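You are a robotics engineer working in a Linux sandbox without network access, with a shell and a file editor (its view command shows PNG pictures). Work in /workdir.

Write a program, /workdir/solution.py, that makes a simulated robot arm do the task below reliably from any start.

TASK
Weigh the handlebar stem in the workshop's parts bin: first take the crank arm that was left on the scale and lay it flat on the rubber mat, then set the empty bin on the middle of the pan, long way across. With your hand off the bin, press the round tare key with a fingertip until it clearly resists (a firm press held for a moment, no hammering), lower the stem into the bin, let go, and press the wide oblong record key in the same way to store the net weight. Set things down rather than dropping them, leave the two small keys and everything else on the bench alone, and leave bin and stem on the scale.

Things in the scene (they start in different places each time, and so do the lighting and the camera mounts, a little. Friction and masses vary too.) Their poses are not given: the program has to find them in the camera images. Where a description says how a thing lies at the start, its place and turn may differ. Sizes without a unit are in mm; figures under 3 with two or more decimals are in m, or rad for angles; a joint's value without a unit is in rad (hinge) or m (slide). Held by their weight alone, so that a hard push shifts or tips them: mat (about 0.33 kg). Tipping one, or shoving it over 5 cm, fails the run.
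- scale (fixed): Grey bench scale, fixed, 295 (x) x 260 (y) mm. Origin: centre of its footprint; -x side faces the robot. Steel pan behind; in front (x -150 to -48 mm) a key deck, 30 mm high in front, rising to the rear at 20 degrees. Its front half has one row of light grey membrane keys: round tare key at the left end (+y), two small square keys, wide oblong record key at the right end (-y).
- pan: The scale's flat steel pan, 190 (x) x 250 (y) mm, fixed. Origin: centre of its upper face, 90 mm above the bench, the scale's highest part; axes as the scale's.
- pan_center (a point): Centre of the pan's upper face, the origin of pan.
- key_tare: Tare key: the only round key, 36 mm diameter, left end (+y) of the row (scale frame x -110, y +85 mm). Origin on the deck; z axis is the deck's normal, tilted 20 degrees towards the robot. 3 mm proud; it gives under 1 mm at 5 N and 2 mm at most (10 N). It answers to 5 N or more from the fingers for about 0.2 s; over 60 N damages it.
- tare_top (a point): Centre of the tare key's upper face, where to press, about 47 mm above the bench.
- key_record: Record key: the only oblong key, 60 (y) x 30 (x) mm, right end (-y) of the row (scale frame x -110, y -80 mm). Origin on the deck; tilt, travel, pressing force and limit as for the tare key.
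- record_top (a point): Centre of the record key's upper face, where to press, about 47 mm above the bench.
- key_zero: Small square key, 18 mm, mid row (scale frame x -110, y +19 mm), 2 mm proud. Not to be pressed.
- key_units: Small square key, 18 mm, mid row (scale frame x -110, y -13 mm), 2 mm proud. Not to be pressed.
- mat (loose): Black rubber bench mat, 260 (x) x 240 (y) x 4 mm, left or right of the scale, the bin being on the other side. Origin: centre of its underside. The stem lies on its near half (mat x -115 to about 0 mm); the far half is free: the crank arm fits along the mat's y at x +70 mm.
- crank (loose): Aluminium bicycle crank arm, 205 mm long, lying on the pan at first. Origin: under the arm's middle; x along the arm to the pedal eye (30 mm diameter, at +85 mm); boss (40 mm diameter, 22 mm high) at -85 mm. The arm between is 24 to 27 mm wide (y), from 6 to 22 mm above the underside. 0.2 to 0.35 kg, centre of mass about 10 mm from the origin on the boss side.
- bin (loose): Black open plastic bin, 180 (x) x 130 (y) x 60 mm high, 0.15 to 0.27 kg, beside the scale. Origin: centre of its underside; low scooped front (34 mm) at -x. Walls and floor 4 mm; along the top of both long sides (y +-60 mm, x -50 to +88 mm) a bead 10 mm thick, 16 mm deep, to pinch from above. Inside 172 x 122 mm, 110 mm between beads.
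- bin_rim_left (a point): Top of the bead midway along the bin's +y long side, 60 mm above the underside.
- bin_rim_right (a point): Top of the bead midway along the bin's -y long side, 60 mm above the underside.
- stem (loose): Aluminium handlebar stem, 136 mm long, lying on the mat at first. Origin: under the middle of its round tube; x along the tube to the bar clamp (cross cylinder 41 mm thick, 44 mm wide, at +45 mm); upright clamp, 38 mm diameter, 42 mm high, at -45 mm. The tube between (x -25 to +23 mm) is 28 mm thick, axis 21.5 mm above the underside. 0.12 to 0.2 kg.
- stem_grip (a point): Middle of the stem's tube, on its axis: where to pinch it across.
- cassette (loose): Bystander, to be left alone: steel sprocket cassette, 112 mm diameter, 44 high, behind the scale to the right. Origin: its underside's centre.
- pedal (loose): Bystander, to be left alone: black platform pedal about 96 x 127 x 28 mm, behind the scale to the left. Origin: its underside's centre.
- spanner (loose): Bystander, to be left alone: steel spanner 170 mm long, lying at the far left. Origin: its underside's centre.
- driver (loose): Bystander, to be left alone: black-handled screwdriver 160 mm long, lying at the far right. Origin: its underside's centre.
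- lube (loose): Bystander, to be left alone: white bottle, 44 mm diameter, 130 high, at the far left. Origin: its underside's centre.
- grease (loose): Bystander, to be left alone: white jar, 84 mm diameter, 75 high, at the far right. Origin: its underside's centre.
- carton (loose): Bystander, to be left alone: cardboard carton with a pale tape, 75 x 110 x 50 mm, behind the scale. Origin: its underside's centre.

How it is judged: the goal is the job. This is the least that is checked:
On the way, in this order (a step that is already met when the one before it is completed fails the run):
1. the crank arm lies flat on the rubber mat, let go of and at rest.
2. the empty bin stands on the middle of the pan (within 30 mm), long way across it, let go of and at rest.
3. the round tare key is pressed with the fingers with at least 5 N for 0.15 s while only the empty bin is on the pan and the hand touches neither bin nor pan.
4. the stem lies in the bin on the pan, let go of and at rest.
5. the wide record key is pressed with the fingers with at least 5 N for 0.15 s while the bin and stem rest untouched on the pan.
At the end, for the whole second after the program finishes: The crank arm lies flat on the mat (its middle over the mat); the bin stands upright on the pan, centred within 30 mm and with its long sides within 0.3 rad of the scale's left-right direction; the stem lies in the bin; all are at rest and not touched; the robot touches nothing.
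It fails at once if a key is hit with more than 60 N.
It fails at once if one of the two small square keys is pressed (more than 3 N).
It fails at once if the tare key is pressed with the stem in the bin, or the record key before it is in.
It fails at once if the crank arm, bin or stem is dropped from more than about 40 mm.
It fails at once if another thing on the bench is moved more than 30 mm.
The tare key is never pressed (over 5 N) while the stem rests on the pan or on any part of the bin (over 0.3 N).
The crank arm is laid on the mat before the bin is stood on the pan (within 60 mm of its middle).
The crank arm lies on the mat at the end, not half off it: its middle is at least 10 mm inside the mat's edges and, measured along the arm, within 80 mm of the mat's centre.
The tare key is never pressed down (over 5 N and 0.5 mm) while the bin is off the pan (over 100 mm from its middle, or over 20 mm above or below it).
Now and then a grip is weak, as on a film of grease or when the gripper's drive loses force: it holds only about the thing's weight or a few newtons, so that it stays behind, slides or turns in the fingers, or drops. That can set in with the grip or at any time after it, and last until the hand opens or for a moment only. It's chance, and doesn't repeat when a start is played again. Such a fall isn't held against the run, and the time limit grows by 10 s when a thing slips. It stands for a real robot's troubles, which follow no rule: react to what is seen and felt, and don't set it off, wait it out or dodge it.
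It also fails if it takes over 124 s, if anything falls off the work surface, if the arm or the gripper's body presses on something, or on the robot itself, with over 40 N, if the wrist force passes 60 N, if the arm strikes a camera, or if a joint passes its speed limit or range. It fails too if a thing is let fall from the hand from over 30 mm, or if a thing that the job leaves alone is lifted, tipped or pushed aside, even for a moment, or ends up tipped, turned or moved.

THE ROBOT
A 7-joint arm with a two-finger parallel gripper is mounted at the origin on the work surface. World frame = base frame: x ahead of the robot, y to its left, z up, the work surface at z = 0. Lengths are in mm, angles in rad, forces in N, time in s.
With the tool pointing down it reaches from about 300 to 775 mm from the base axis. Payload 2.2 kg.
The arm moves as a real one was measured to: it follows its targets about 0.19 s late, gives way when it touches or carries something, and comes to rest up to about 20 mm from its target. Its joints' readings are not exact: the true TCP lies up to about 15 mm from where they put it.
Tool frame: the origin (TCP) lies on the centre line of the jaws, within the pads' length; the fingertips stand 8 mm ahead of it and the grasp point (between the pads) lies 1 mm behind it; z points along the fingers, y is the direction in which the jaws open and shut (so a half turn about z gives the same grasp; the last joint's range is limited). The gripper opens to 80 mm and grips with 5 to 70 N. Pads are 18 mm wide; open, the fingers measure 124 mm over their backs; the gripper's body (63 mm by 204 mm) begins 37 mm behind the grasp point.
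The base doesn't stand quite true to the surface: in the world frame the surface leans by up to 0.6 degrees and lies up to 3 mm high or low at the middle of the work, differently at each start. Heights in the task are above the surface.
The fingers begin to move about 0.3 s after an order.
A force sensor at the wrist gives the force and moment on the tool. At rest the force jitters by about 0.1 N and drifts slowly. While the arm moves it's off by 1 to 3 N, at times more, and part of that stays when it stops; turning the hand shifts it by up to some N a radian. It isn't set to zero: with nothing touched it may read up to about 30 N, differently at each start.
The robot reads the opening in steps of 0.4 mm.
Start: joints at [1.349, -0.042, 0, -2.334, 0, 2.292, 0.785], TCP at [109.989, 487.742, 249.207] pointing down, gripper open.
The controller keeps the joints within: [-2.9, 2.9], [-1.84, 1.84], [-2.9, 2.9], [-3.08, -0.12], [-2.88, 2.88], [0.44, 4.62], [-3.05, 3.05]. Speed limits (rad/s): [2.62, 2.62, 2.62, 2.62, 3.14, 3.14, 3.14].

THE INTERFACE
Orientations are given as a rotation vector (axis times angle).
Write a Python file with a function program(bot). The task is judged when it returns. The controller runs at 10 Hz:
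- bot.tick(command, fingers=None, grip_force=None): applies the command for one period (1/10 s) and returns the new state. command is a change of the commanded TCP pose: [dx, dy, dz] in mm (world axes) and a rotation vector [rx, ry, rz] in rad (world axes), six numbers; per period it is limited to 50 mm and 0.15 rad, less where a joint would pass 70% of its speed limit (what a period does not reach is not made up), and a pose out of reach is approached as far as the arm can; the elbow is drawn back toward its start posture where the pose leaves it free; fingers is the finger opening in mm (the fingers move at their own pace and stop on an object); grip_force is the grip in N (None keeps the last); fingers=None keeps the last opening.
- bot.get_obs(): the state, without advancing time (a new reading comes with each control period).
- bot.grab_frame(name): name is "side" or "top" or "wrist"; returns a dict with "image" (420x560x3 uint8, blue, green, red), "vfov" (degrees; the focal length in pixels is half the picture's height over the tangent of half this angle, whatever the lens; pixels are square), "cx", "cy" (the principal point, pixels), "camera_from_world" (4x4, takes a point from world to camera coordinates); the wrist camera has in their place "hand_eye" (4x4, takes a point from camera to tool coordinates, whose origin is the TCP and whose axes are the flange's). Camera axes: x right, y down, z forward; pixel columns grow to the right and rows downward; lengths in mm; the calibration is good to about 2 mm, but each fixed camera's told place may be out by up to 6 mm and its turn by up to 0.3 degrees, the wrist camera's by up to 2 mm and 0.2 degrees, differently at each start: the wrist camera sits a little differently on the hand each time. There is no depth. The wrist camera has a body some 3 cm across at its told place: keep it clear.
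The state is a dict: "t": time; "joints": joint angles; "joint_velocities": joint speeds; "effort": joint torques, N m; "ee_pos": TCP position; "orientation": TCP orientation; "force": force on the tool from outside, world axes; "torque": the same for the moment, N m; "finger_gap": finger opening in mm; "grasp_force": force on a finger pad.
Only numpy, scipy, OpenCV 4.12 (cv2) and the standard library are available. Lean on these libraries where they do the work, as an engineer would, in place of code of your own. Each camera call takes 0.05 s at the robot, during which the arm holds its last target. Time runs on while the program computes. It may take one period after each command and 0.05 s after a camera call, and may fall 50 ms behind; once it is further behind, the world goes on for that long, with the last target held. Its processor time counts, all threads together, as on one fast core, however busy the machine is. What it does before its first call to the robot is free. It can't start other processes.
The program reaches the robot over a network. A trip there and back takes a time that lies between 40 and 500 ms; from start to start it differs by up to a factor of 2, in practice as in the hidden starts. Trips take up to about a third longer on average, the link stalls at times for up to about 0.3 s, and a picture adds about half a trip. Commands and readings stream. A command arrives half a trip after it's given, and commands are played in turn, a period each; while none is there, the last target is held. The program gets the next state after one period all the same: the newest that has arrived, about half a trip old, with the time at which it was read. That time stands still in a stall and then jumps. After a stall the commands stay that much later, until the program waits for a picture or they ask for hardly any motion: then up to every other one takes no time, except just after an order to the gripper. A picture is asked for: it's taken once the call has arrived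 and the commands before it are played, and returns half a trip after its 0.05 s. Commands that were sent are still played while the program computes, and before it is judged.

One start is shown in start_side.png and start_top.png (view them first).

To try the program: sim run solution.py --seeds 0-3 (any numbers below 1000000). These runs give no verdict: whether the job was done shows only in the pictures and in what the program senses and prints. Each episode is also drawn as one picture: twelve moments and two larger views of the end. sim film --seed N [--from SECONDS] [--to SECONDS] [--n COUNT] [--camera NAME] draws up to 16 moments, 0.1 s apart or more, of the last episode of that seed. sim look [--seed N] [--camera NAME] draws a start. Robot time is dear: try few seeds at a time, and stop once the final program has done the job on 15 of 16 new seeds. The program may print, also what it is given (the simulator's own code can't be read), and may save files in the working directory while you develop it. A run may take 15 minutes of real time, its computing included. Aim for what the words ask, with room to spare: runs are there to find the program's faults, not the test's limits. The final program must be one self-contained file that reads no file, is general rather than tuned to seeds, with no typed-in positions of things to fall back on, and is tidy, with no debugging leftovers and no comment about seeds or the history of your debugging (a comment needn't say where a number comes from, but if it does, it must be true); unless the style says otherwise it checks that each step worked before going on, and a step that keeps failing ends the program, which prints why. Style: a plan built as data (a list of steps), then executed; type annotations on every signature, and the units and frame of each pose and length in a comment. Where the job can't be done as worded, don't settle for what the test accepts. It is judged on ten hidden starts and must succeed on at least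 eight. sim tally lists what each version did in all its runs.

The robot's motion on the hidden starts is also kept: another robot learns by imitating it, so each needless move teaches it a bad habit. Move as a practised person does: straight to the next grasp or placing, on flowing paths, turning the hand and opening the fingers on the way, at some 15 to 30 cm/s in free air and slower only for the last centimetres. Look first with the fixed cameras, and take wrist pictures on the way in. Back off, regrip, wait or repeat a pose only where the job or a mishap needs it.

View /workdir/start_side.png

View /workdir/start_top.png

```bash
cd /workdir; ls -la; sim --help; sim run --help; sim look --help; sim film --help; nproc; python3 -V
```

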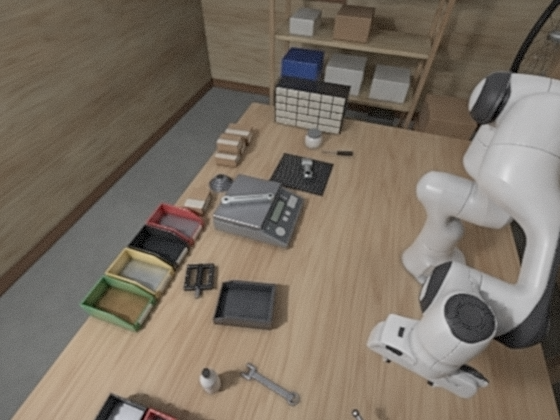

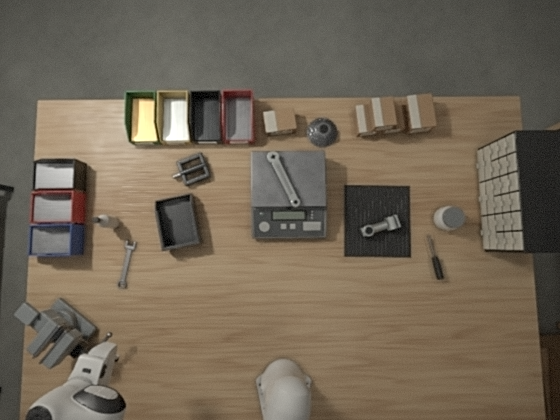

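```text
total 684
drwxr-xr-x  3 agent agent   4096 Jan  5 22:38 .
drwxr-xr-x 23 root  root    4096 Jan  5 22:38 ..
drwxr-xr-x  2 agent agent   4096 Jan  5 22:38 pics
-rw-r--r--  1 agent agent 357182 Jan  1  1970 start_side.png
-rw-r--r--  1 agent agent 325161 Jan  1  1970 start_top.png
usage: sim [-h] {run,look,film,tally} ...

positional arguments:
  {run,look,film,tally}

options:
  -h, --help            show this help message and exit
usage: sim run [-h] [--seeds SEEDS] [--film] program

positional arguments:
  program

options:
  -h, --help     show this help message and exit
  --seeds SEEDS
  --film
usage: sim look [-h] [--seed SEED] [--camera CAMERA]

options:
  -h, --help       show this help message and exit
  --seed SEED
  --camera CAMERA
usage: sim film [-h] [--seed SEED] [--from START] [--to STOP] [--n N]
                [--camera CAMERA]

options:
  -h, --help       show this help message and exit
  --seed SEED
  --from START
  --to STOP
  --n N
  --camera CAMERA
4
Python 3.13.15
```

```bash
cd /workdir; ls pics; for s in 1 2 3; do sim look --seed $s; done; sim look --seed 1 --camera wrist; ls pics; sim tally; python3 -c "import cv2,scipy,numpy;print(cv2.__version__,scipy.__version__,numpy.__version__)"; python3 -c "import matplotlib"
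```

```text
picture: /workdir/pics/look_1.png
picture: /workdir/pics/look_2.png
picture: /workdir/pics/look_3.png
picture: /workdir/pics/look_4.png
look_1.png
look_2.png
look_3.png
look_4.png
no runs yet
4.12.0 1.16.1 2.3.5
Traceback (most recent call last):
  File "<string>", line 1, in <module>
    import matplotlib
ModuleNotFoundError: No module named 'matplotlib'
```

View /workdir/pics/look_1.png

View /workdir/pics/look_2.png

View /workdir/pics/look_3.png

View /workdir/pics/look_4.png

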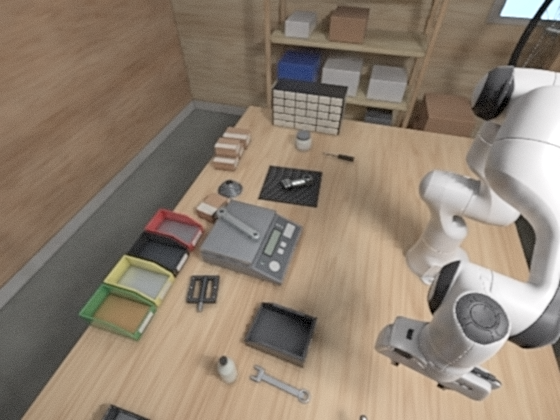

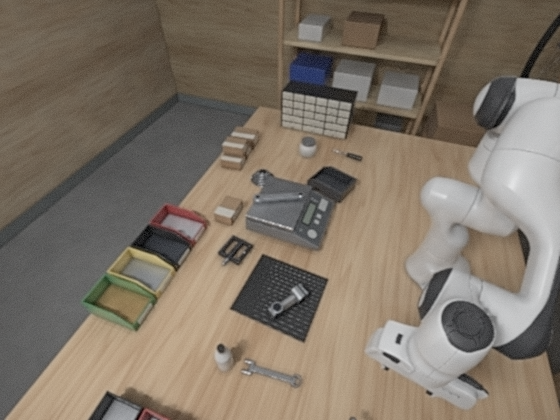

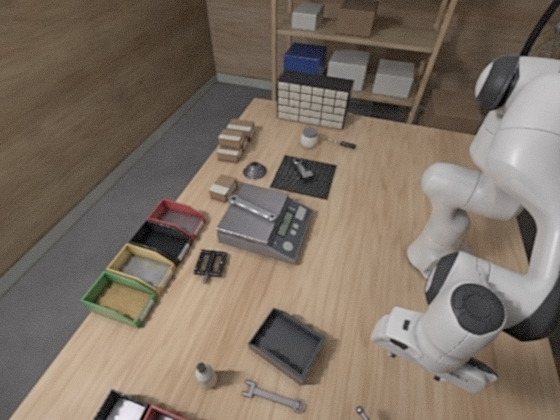

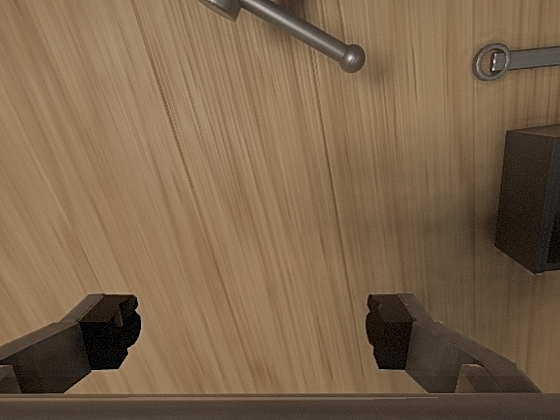

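```bash
cd /workdir; mkdir -p data; cat > probe0.py <<'E'
import pickle, time, os, numpy as np
def program(bot):
    o=bot.get_obs(); d={'obs':o}
    for n in ('top','side','wrist'):
        d[n]=bot.grab_frame(n); print(n,bot.get_obs()['t'])
    k=len([f for f in os.listdir('/workdir/data') if f.startswith('s')])
    pickle.dump(d,open('/workdir/data/s%d.pkl'%time.time_ns(),'wb'))
    np.set_printoptions(precision=3,suppress=True)
    print(o)
    for n in ('top','side','wrist'): print(n,{k:v for k,v in d[n].items() if k!='image'})
E
time sim run probe0.py --seeds 0-1; ls data
```

```text
seed 0: ran (2.4 s)
  peaks (forces smoothed over 0.04 s; joint_speed as a share of its limit): {'wrist_N': 0.03, 'joint_speed': 0.0}
  printed:
    top 0.2667
    side 0.6333
    wrist 1.0
    {'t': 0.0, 'joints': array([ 1.349, -0.036,  0.   , -2.334, -0.   ,  2.292,  0.785]), 'joint_velocities': array([-0.002, -0.001, -0.001,  0.001,  0.001,  0.003,  0.   ]), 'effort': array([ -0.076, -27.653,  -0.055,  21.012,   0.46 ,   2.378,  -0.002]), 'ee_pos': array([109.939, 487.522, 246.655]), 'orientation': array([ 2.451,  1.96 , -0.006]), 'force': array([  6.102,  11.602, -19.425]), 'torque': array([ 0.322, -0.391, -0.135]), 'grasp_force': 0.0, 'finger_gap': 80.358}
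    top {'vfov': 61.59518786286447, 'cx': 283.72107867182734, 'cy': 210.37454430936634, 'camera_from_world': array([[   0.011,   -1.   ,   -0.006,  -24.142],
           [  -0.995,   -0.01 ,   -0.103,  578.063],
           [   0.103,    0.007,   -0.995, 1233.781],
           [   0.   ,    0.   ,    0.   ,    1.   ]])}
    side {'vfov': 68.944100251727, 'cx': 278.2377275104924, 'cy': 209.50660450547616, 'camera_from_world': array([[  -0.948,   -0.319,   -0.004,  538.485],
           [  -0.231,    0.696,   -0.68 ,  201.258],
           [   0.22 ,   -0.644,   -0.733, 1102.944],
           [   0.   ,    0.   ,    0.   ,    1.   ]])}
    wrist {'vfov': 68.9127722971042, 'cx': 283.78206718186806, 'cy': 209.65283745896912, 'hand_eye': array([[ -0.   ,  -0.951,  -0.31 ,  66.074],
           [  1.   ,  -0.   ,  -0.001,   8.075],
           [  0.001,  -0.31 ,   0.951, -83.42 ],
           [  0.   ,   0.   ,   0.   ,   1.   ]])}
seed 1: ran (2.48 s)
  peaks (forces smoothed over 0.04 s; joint_speed as a share of its limit): {'wrist_N': 0.03, 'joint_speed': 0.0}
  printed:
    top 0.275
    side 0.675
    wrist 1.0667
    {'t': 0.0, 'joints': array([ 1.349, -0.036,  0.   , -2.334, -0.   ,  2.292,  0.785]), 'joint_velocities': array([-0.002,  0.   ,  0.002,  0.002,  0.001,  0.002,  0.001]), 'effort': array([ -0.255, -27.445,  -0.223,  21.145,   0.5  ,   2.408,  -0.003]), 'ee_pos': array([109.939, 487.521, 246.645]), 'orientation': array([ 2.451,  1.96 , -0.006]), 'force': array([  1.693, -11.151,  -5.011]), 'torque': array([-0.131,  0.019, -0.109]), 'grasp_force': 0.0, 'finger_gap': 80.358}
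    top {'vfov': 61.59518786286447, 'cx': 283.72107867182734, 'cy': 210.37454430936634, 'camera_from_world': array([[   0.014,   -1.   ,    0.025,  -36.143],
           [  -0.995,   -0.017,   -0.098,  579.757],
           [   0.099,   -0.023,   -0.995, 1215.211],
           [   0.   ,    0.   ,    0.   ,    1.   ]])}
    side {'vfov': 68.944100251727, 'cx': 278.2377275104924, 'cy': 209.50660450547616, 'camera_from_world': array([[  -0.958,   -0.286,    0.007,  530.523],
           [  -0.213,    0.698,   -0.683,  192.706],
           [   0.19 ,   -0.656,   -0.73 , 1109.317],
           [   0.   ,    0.   ,    0.   ,    1.   ]])}
    wrist {'vfov': 68.9127722971042, 'cx': 283.78206718186806, 'cy': 209.65283745896912, 'hand_eye': array([[ -0.   ,  -0.951,  -0.31 ,  66.074],
           [  1.   ,  -0.   ,  -0.001,   8.073],
           [  0.001,  -0.31 ,   0.951, -83.424],
           [  0.   ,   0.   ,   0.   ,   1.   ]])}
2 run
s1799215151652170188.pkl
s1799215152340011570.pkl

real	0m5.298s
user	0m0.036s
sys	0m0.017s
```

```bash
cd /workdir; sed -i '/np.set_print/,$d' probe0.py; sim run probe0.py --seeds 2-19 | grep -E "seed|wrist [0-9]" | paste - -; cd data; i=0; for f in $(ls s1*.pkl|sort); do mv $f start$i.pkl; i=$((i+1)); done; ls; cd ..
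cat > mont.py <<'E'
import pickle,cv2,numpy as np
ims=[]
for i in range(20):
    d=pickle.load(open(f'data/start{i}.pkl','rb'))
    im=cv2.resize(d['top']['image'][110:310,110:470],None,fx=1.5,fy=1.5,interpolation=cv2.INTER_CUBIC)
    cv2.putText(im,str(i),(5,290),0,.7,(0,255,0),2);ims.append(im)
cv2.imwrite('pics/m.png',np.vstack([np.hstack(ims[i:i+4]) for i in range(0,20,4)]))
d=pickle.load(open(f'data/start0.pkl','rb'))
cv2.imwrite('pics/a.png',cv2.resize(d['top']['image'],None,fx=3,fy=3,interpolation=cv2.INTER_CUBIC))
E
python3 mont.py
```

View /workdir/pics/m.png

View /workdir/pics/a.png

```text
seed 2: ran (2.83 s)	    wrist 1.3833
seed 3: ran (2.28 s)	    wrist 0.8833
seed 4: ran (2.29 s)	    wrist 0.9
seed 5: ran (2.19 s)	    wrist 0.8083
seed 6: ran (2.76 s)	    wrist 1.3167
seed 7: ran (2.53 s)	    wrist 1.1083
seed 8: ran (2.78 s)	    wrist 1.3333
seed 9: ran (2.48 s)	    wrist 1.0667
seed 10: ran (2.29 s)	    wrist 0.9
seed 11: ran (2.44 s)	    wrist 1.0333
seed 12: ran (2.8 s)	    wrist 1.35
seed 13: ran (2.2 s)	    wrist 0.8167
seed 14: ran (2.87 s)	    wrist 1.4083
seed 15: ran (2.9 s)	    wrist 1.4417
seed 16: ran (2.85 s)	    wrist 1.4
seed 17: ran (2.65 s)	    wrist 1.2167
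seed 18: ran (2.39 s)	    wrist 0.9917
seed 19: ran (2.41 s)	    wrist 1.0
start0.pkl
start1.pkl
start10.pkl
start11.pkl
start12.pkl
start13.pkl
start14.pkl
start15.pkl
start16.pkl
start17.pkl
start18.pkl
start19.pkl
start2.pkl
start3.pkl
start4.pkl
start5.pkl
start6.pkl
start7.pkl
start8.pkl
start9.pkl
```

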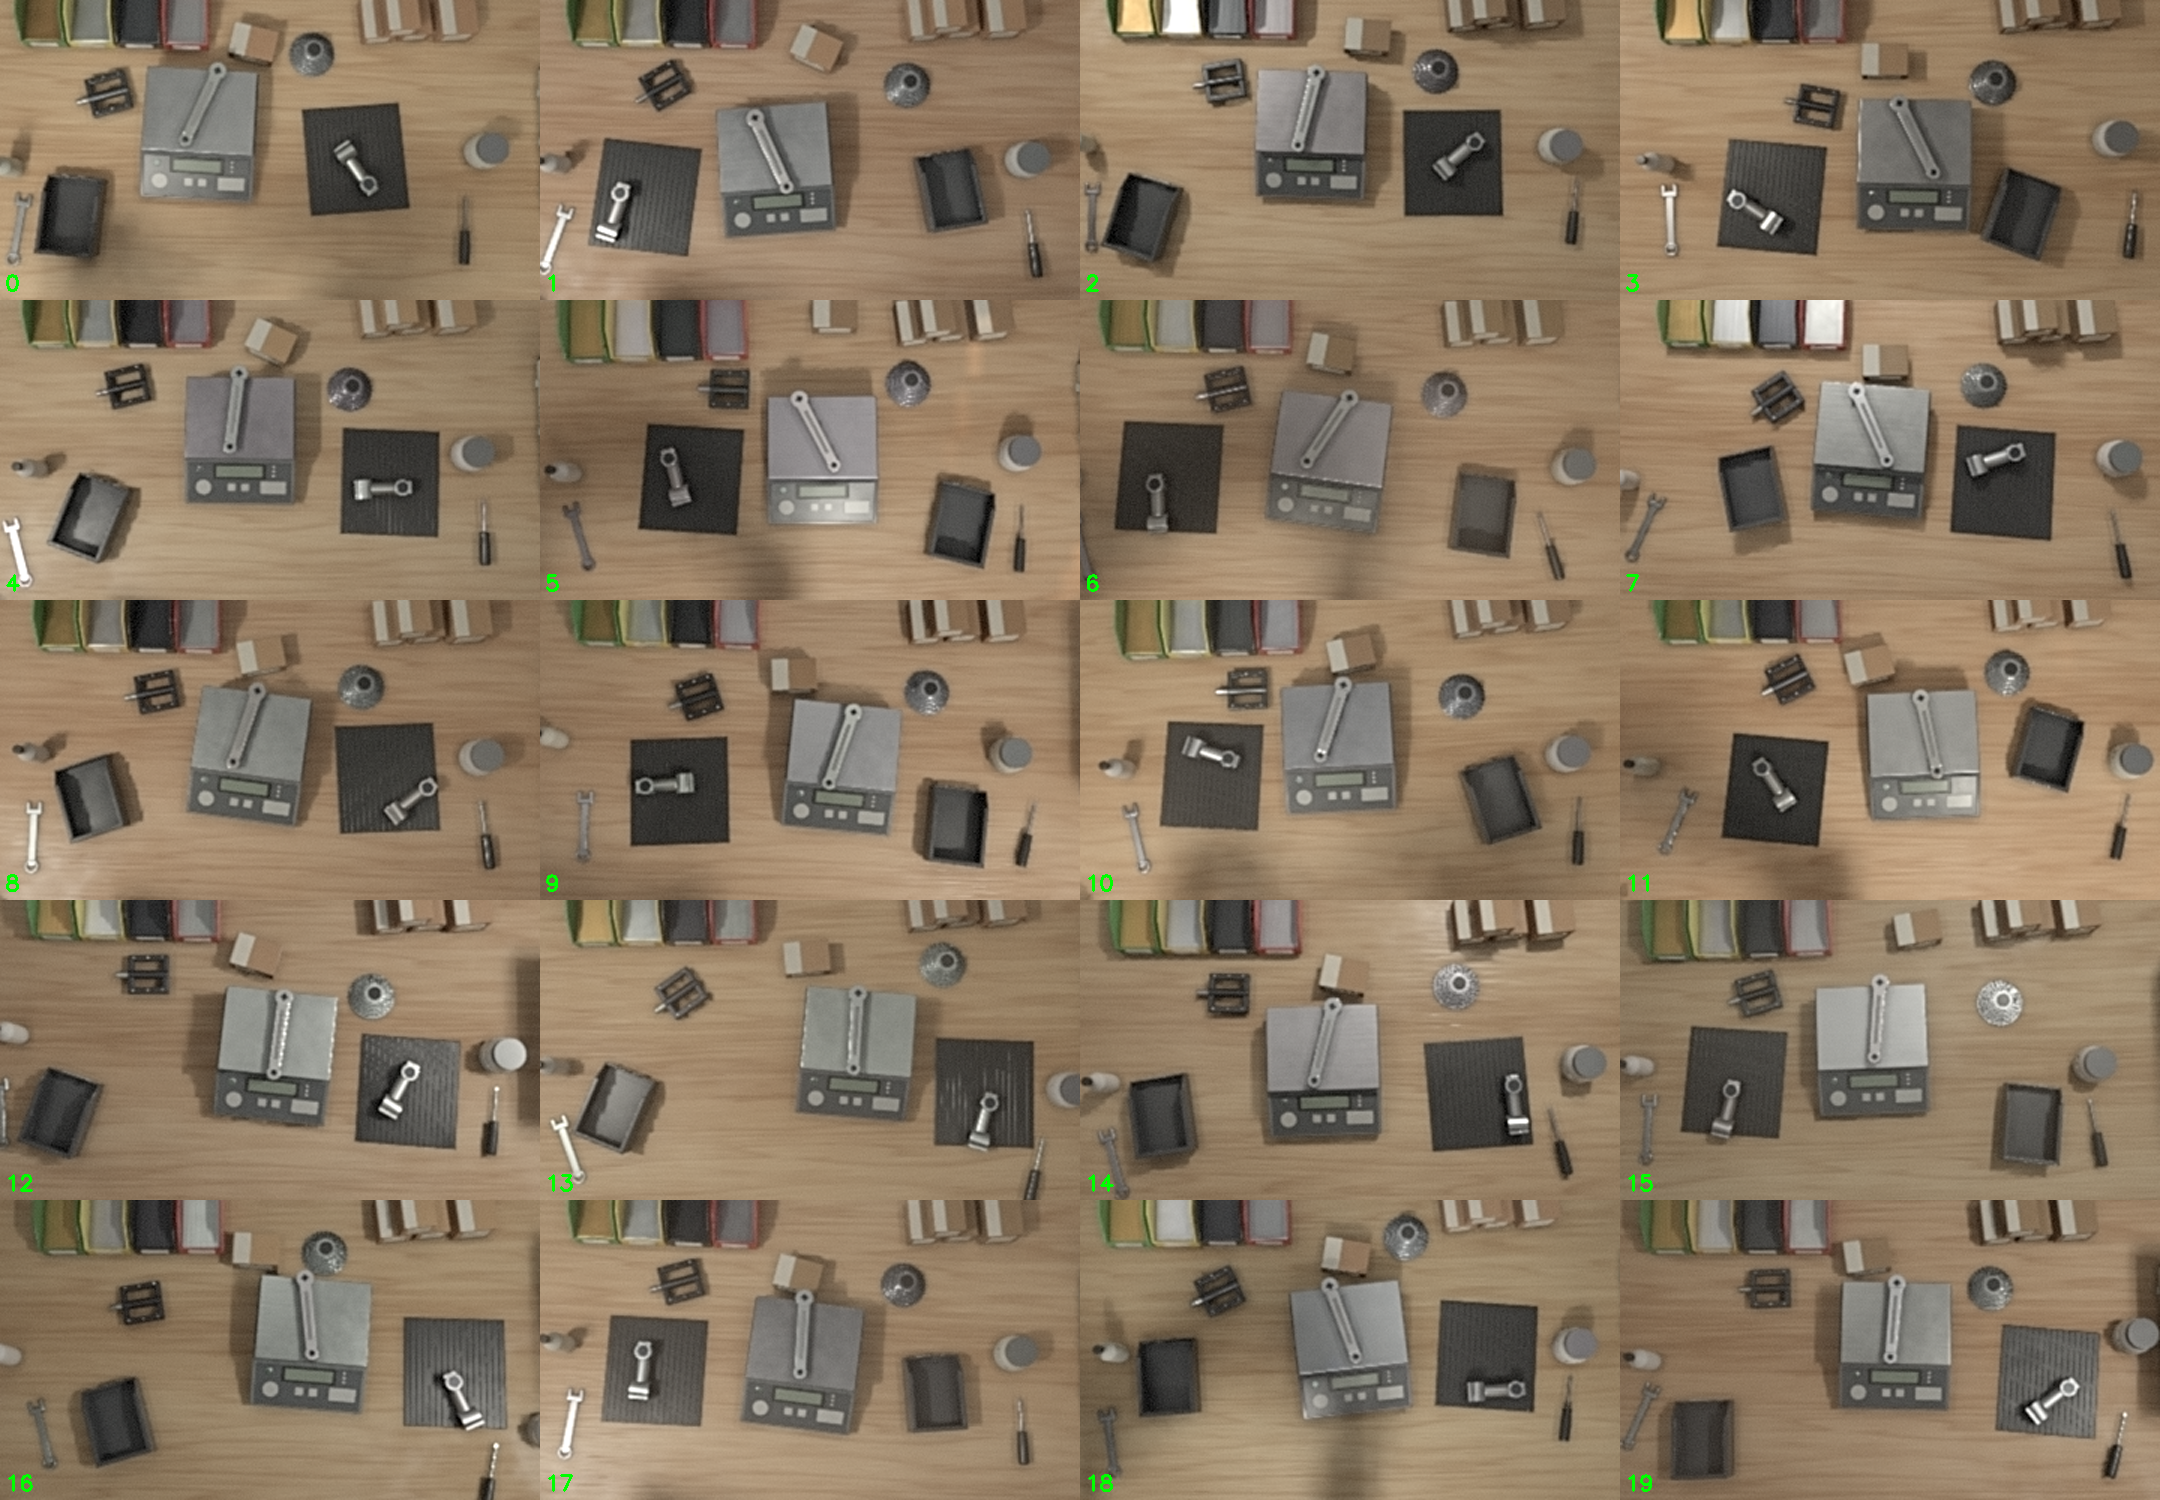

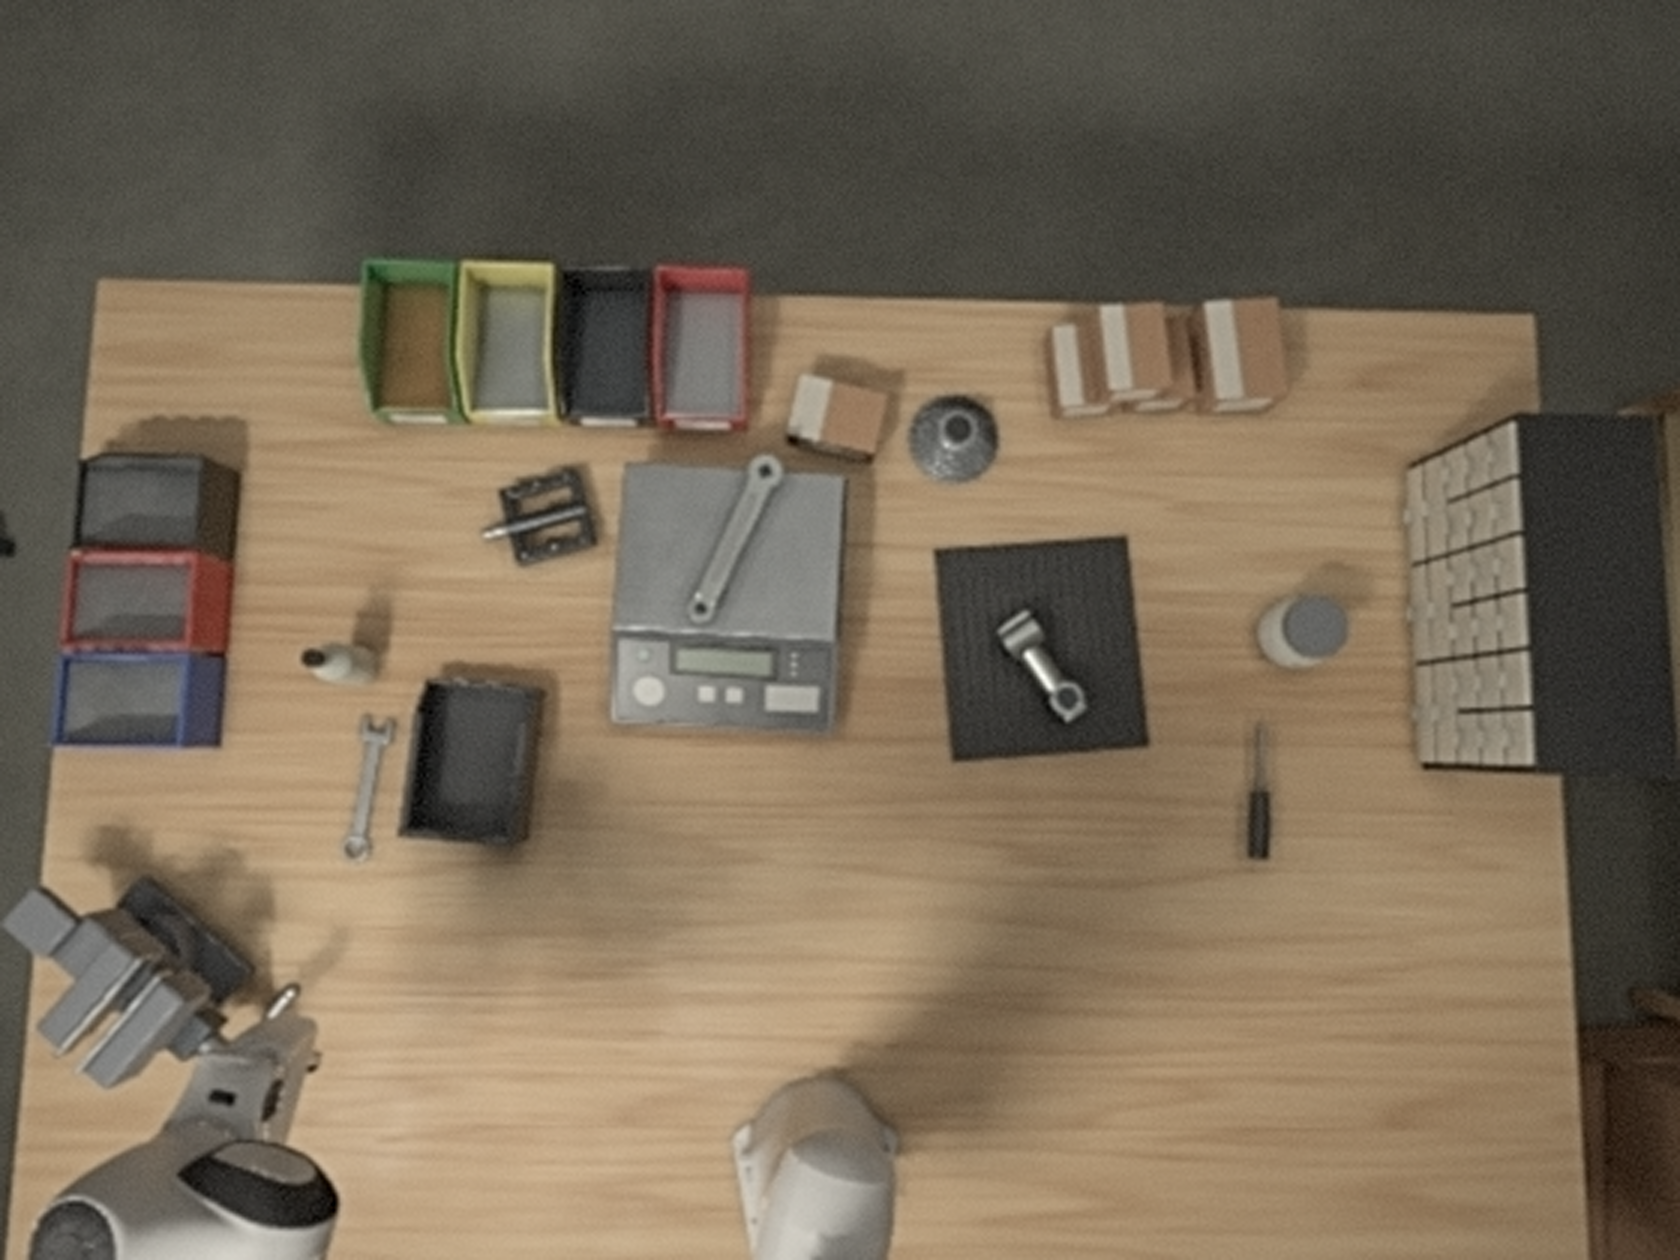

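```bash
cd /workdir; cat > o.py <<'E'
import pickle,cv2,numpy as np
def ortho(f,z,x0,x1,y0,y1,s):
    F=210/np.tan(np.radians(f['vfov'])/2);K=np.array([[F,0,f['cx']],[0,F,f['cy']],[0,0,1]])
    P=K@f['camera_from_world'][:3]
    A=np.array([[0,-s,x1],[-s,0,y1],[0,0,z],[0,0,1.]])
    return cv2.warpPerspective(f['image'],P@A,(int((y1-y0)/s),int((x1-x0)/s)),flags=cv2.INTER_CUBIC|cv2.WARP_INVERSE_MAP)
rows=[]
for i in (0,6,13,15):
    d=pickle.load(open(f'data/start{i}.pkl','rb'))
    o=ortho(d['top'],30,200,850,-650,650,1.5)
    f=cv2.GaussianBlur(o,(0,0),1.5).astype(float)
    sat=(f[...,2]-f[...,0])/(f[...,2]+f[...,0]+20)
    for x in range(200,850,100): cv2.putText(o,str(x),(0,int((850-x)/1.5)),0,.4,(0,255,0))
    for y in range(-600,650,100): cv2.putText(o,'|'+str(y),(int((650-y)/1.5),425),0,.4,(0,255,0))
    rows.append(np.hstack([o,cv2.cvtColor(np.clip(sat*800,0,255).astype('u1'),cv2.COLOR_GRAY2BGR)]))
cv2.imwrite('pics/a.png',np.vstack(rows))
E
python3 o.py
```

View /workdir/pics/a.png

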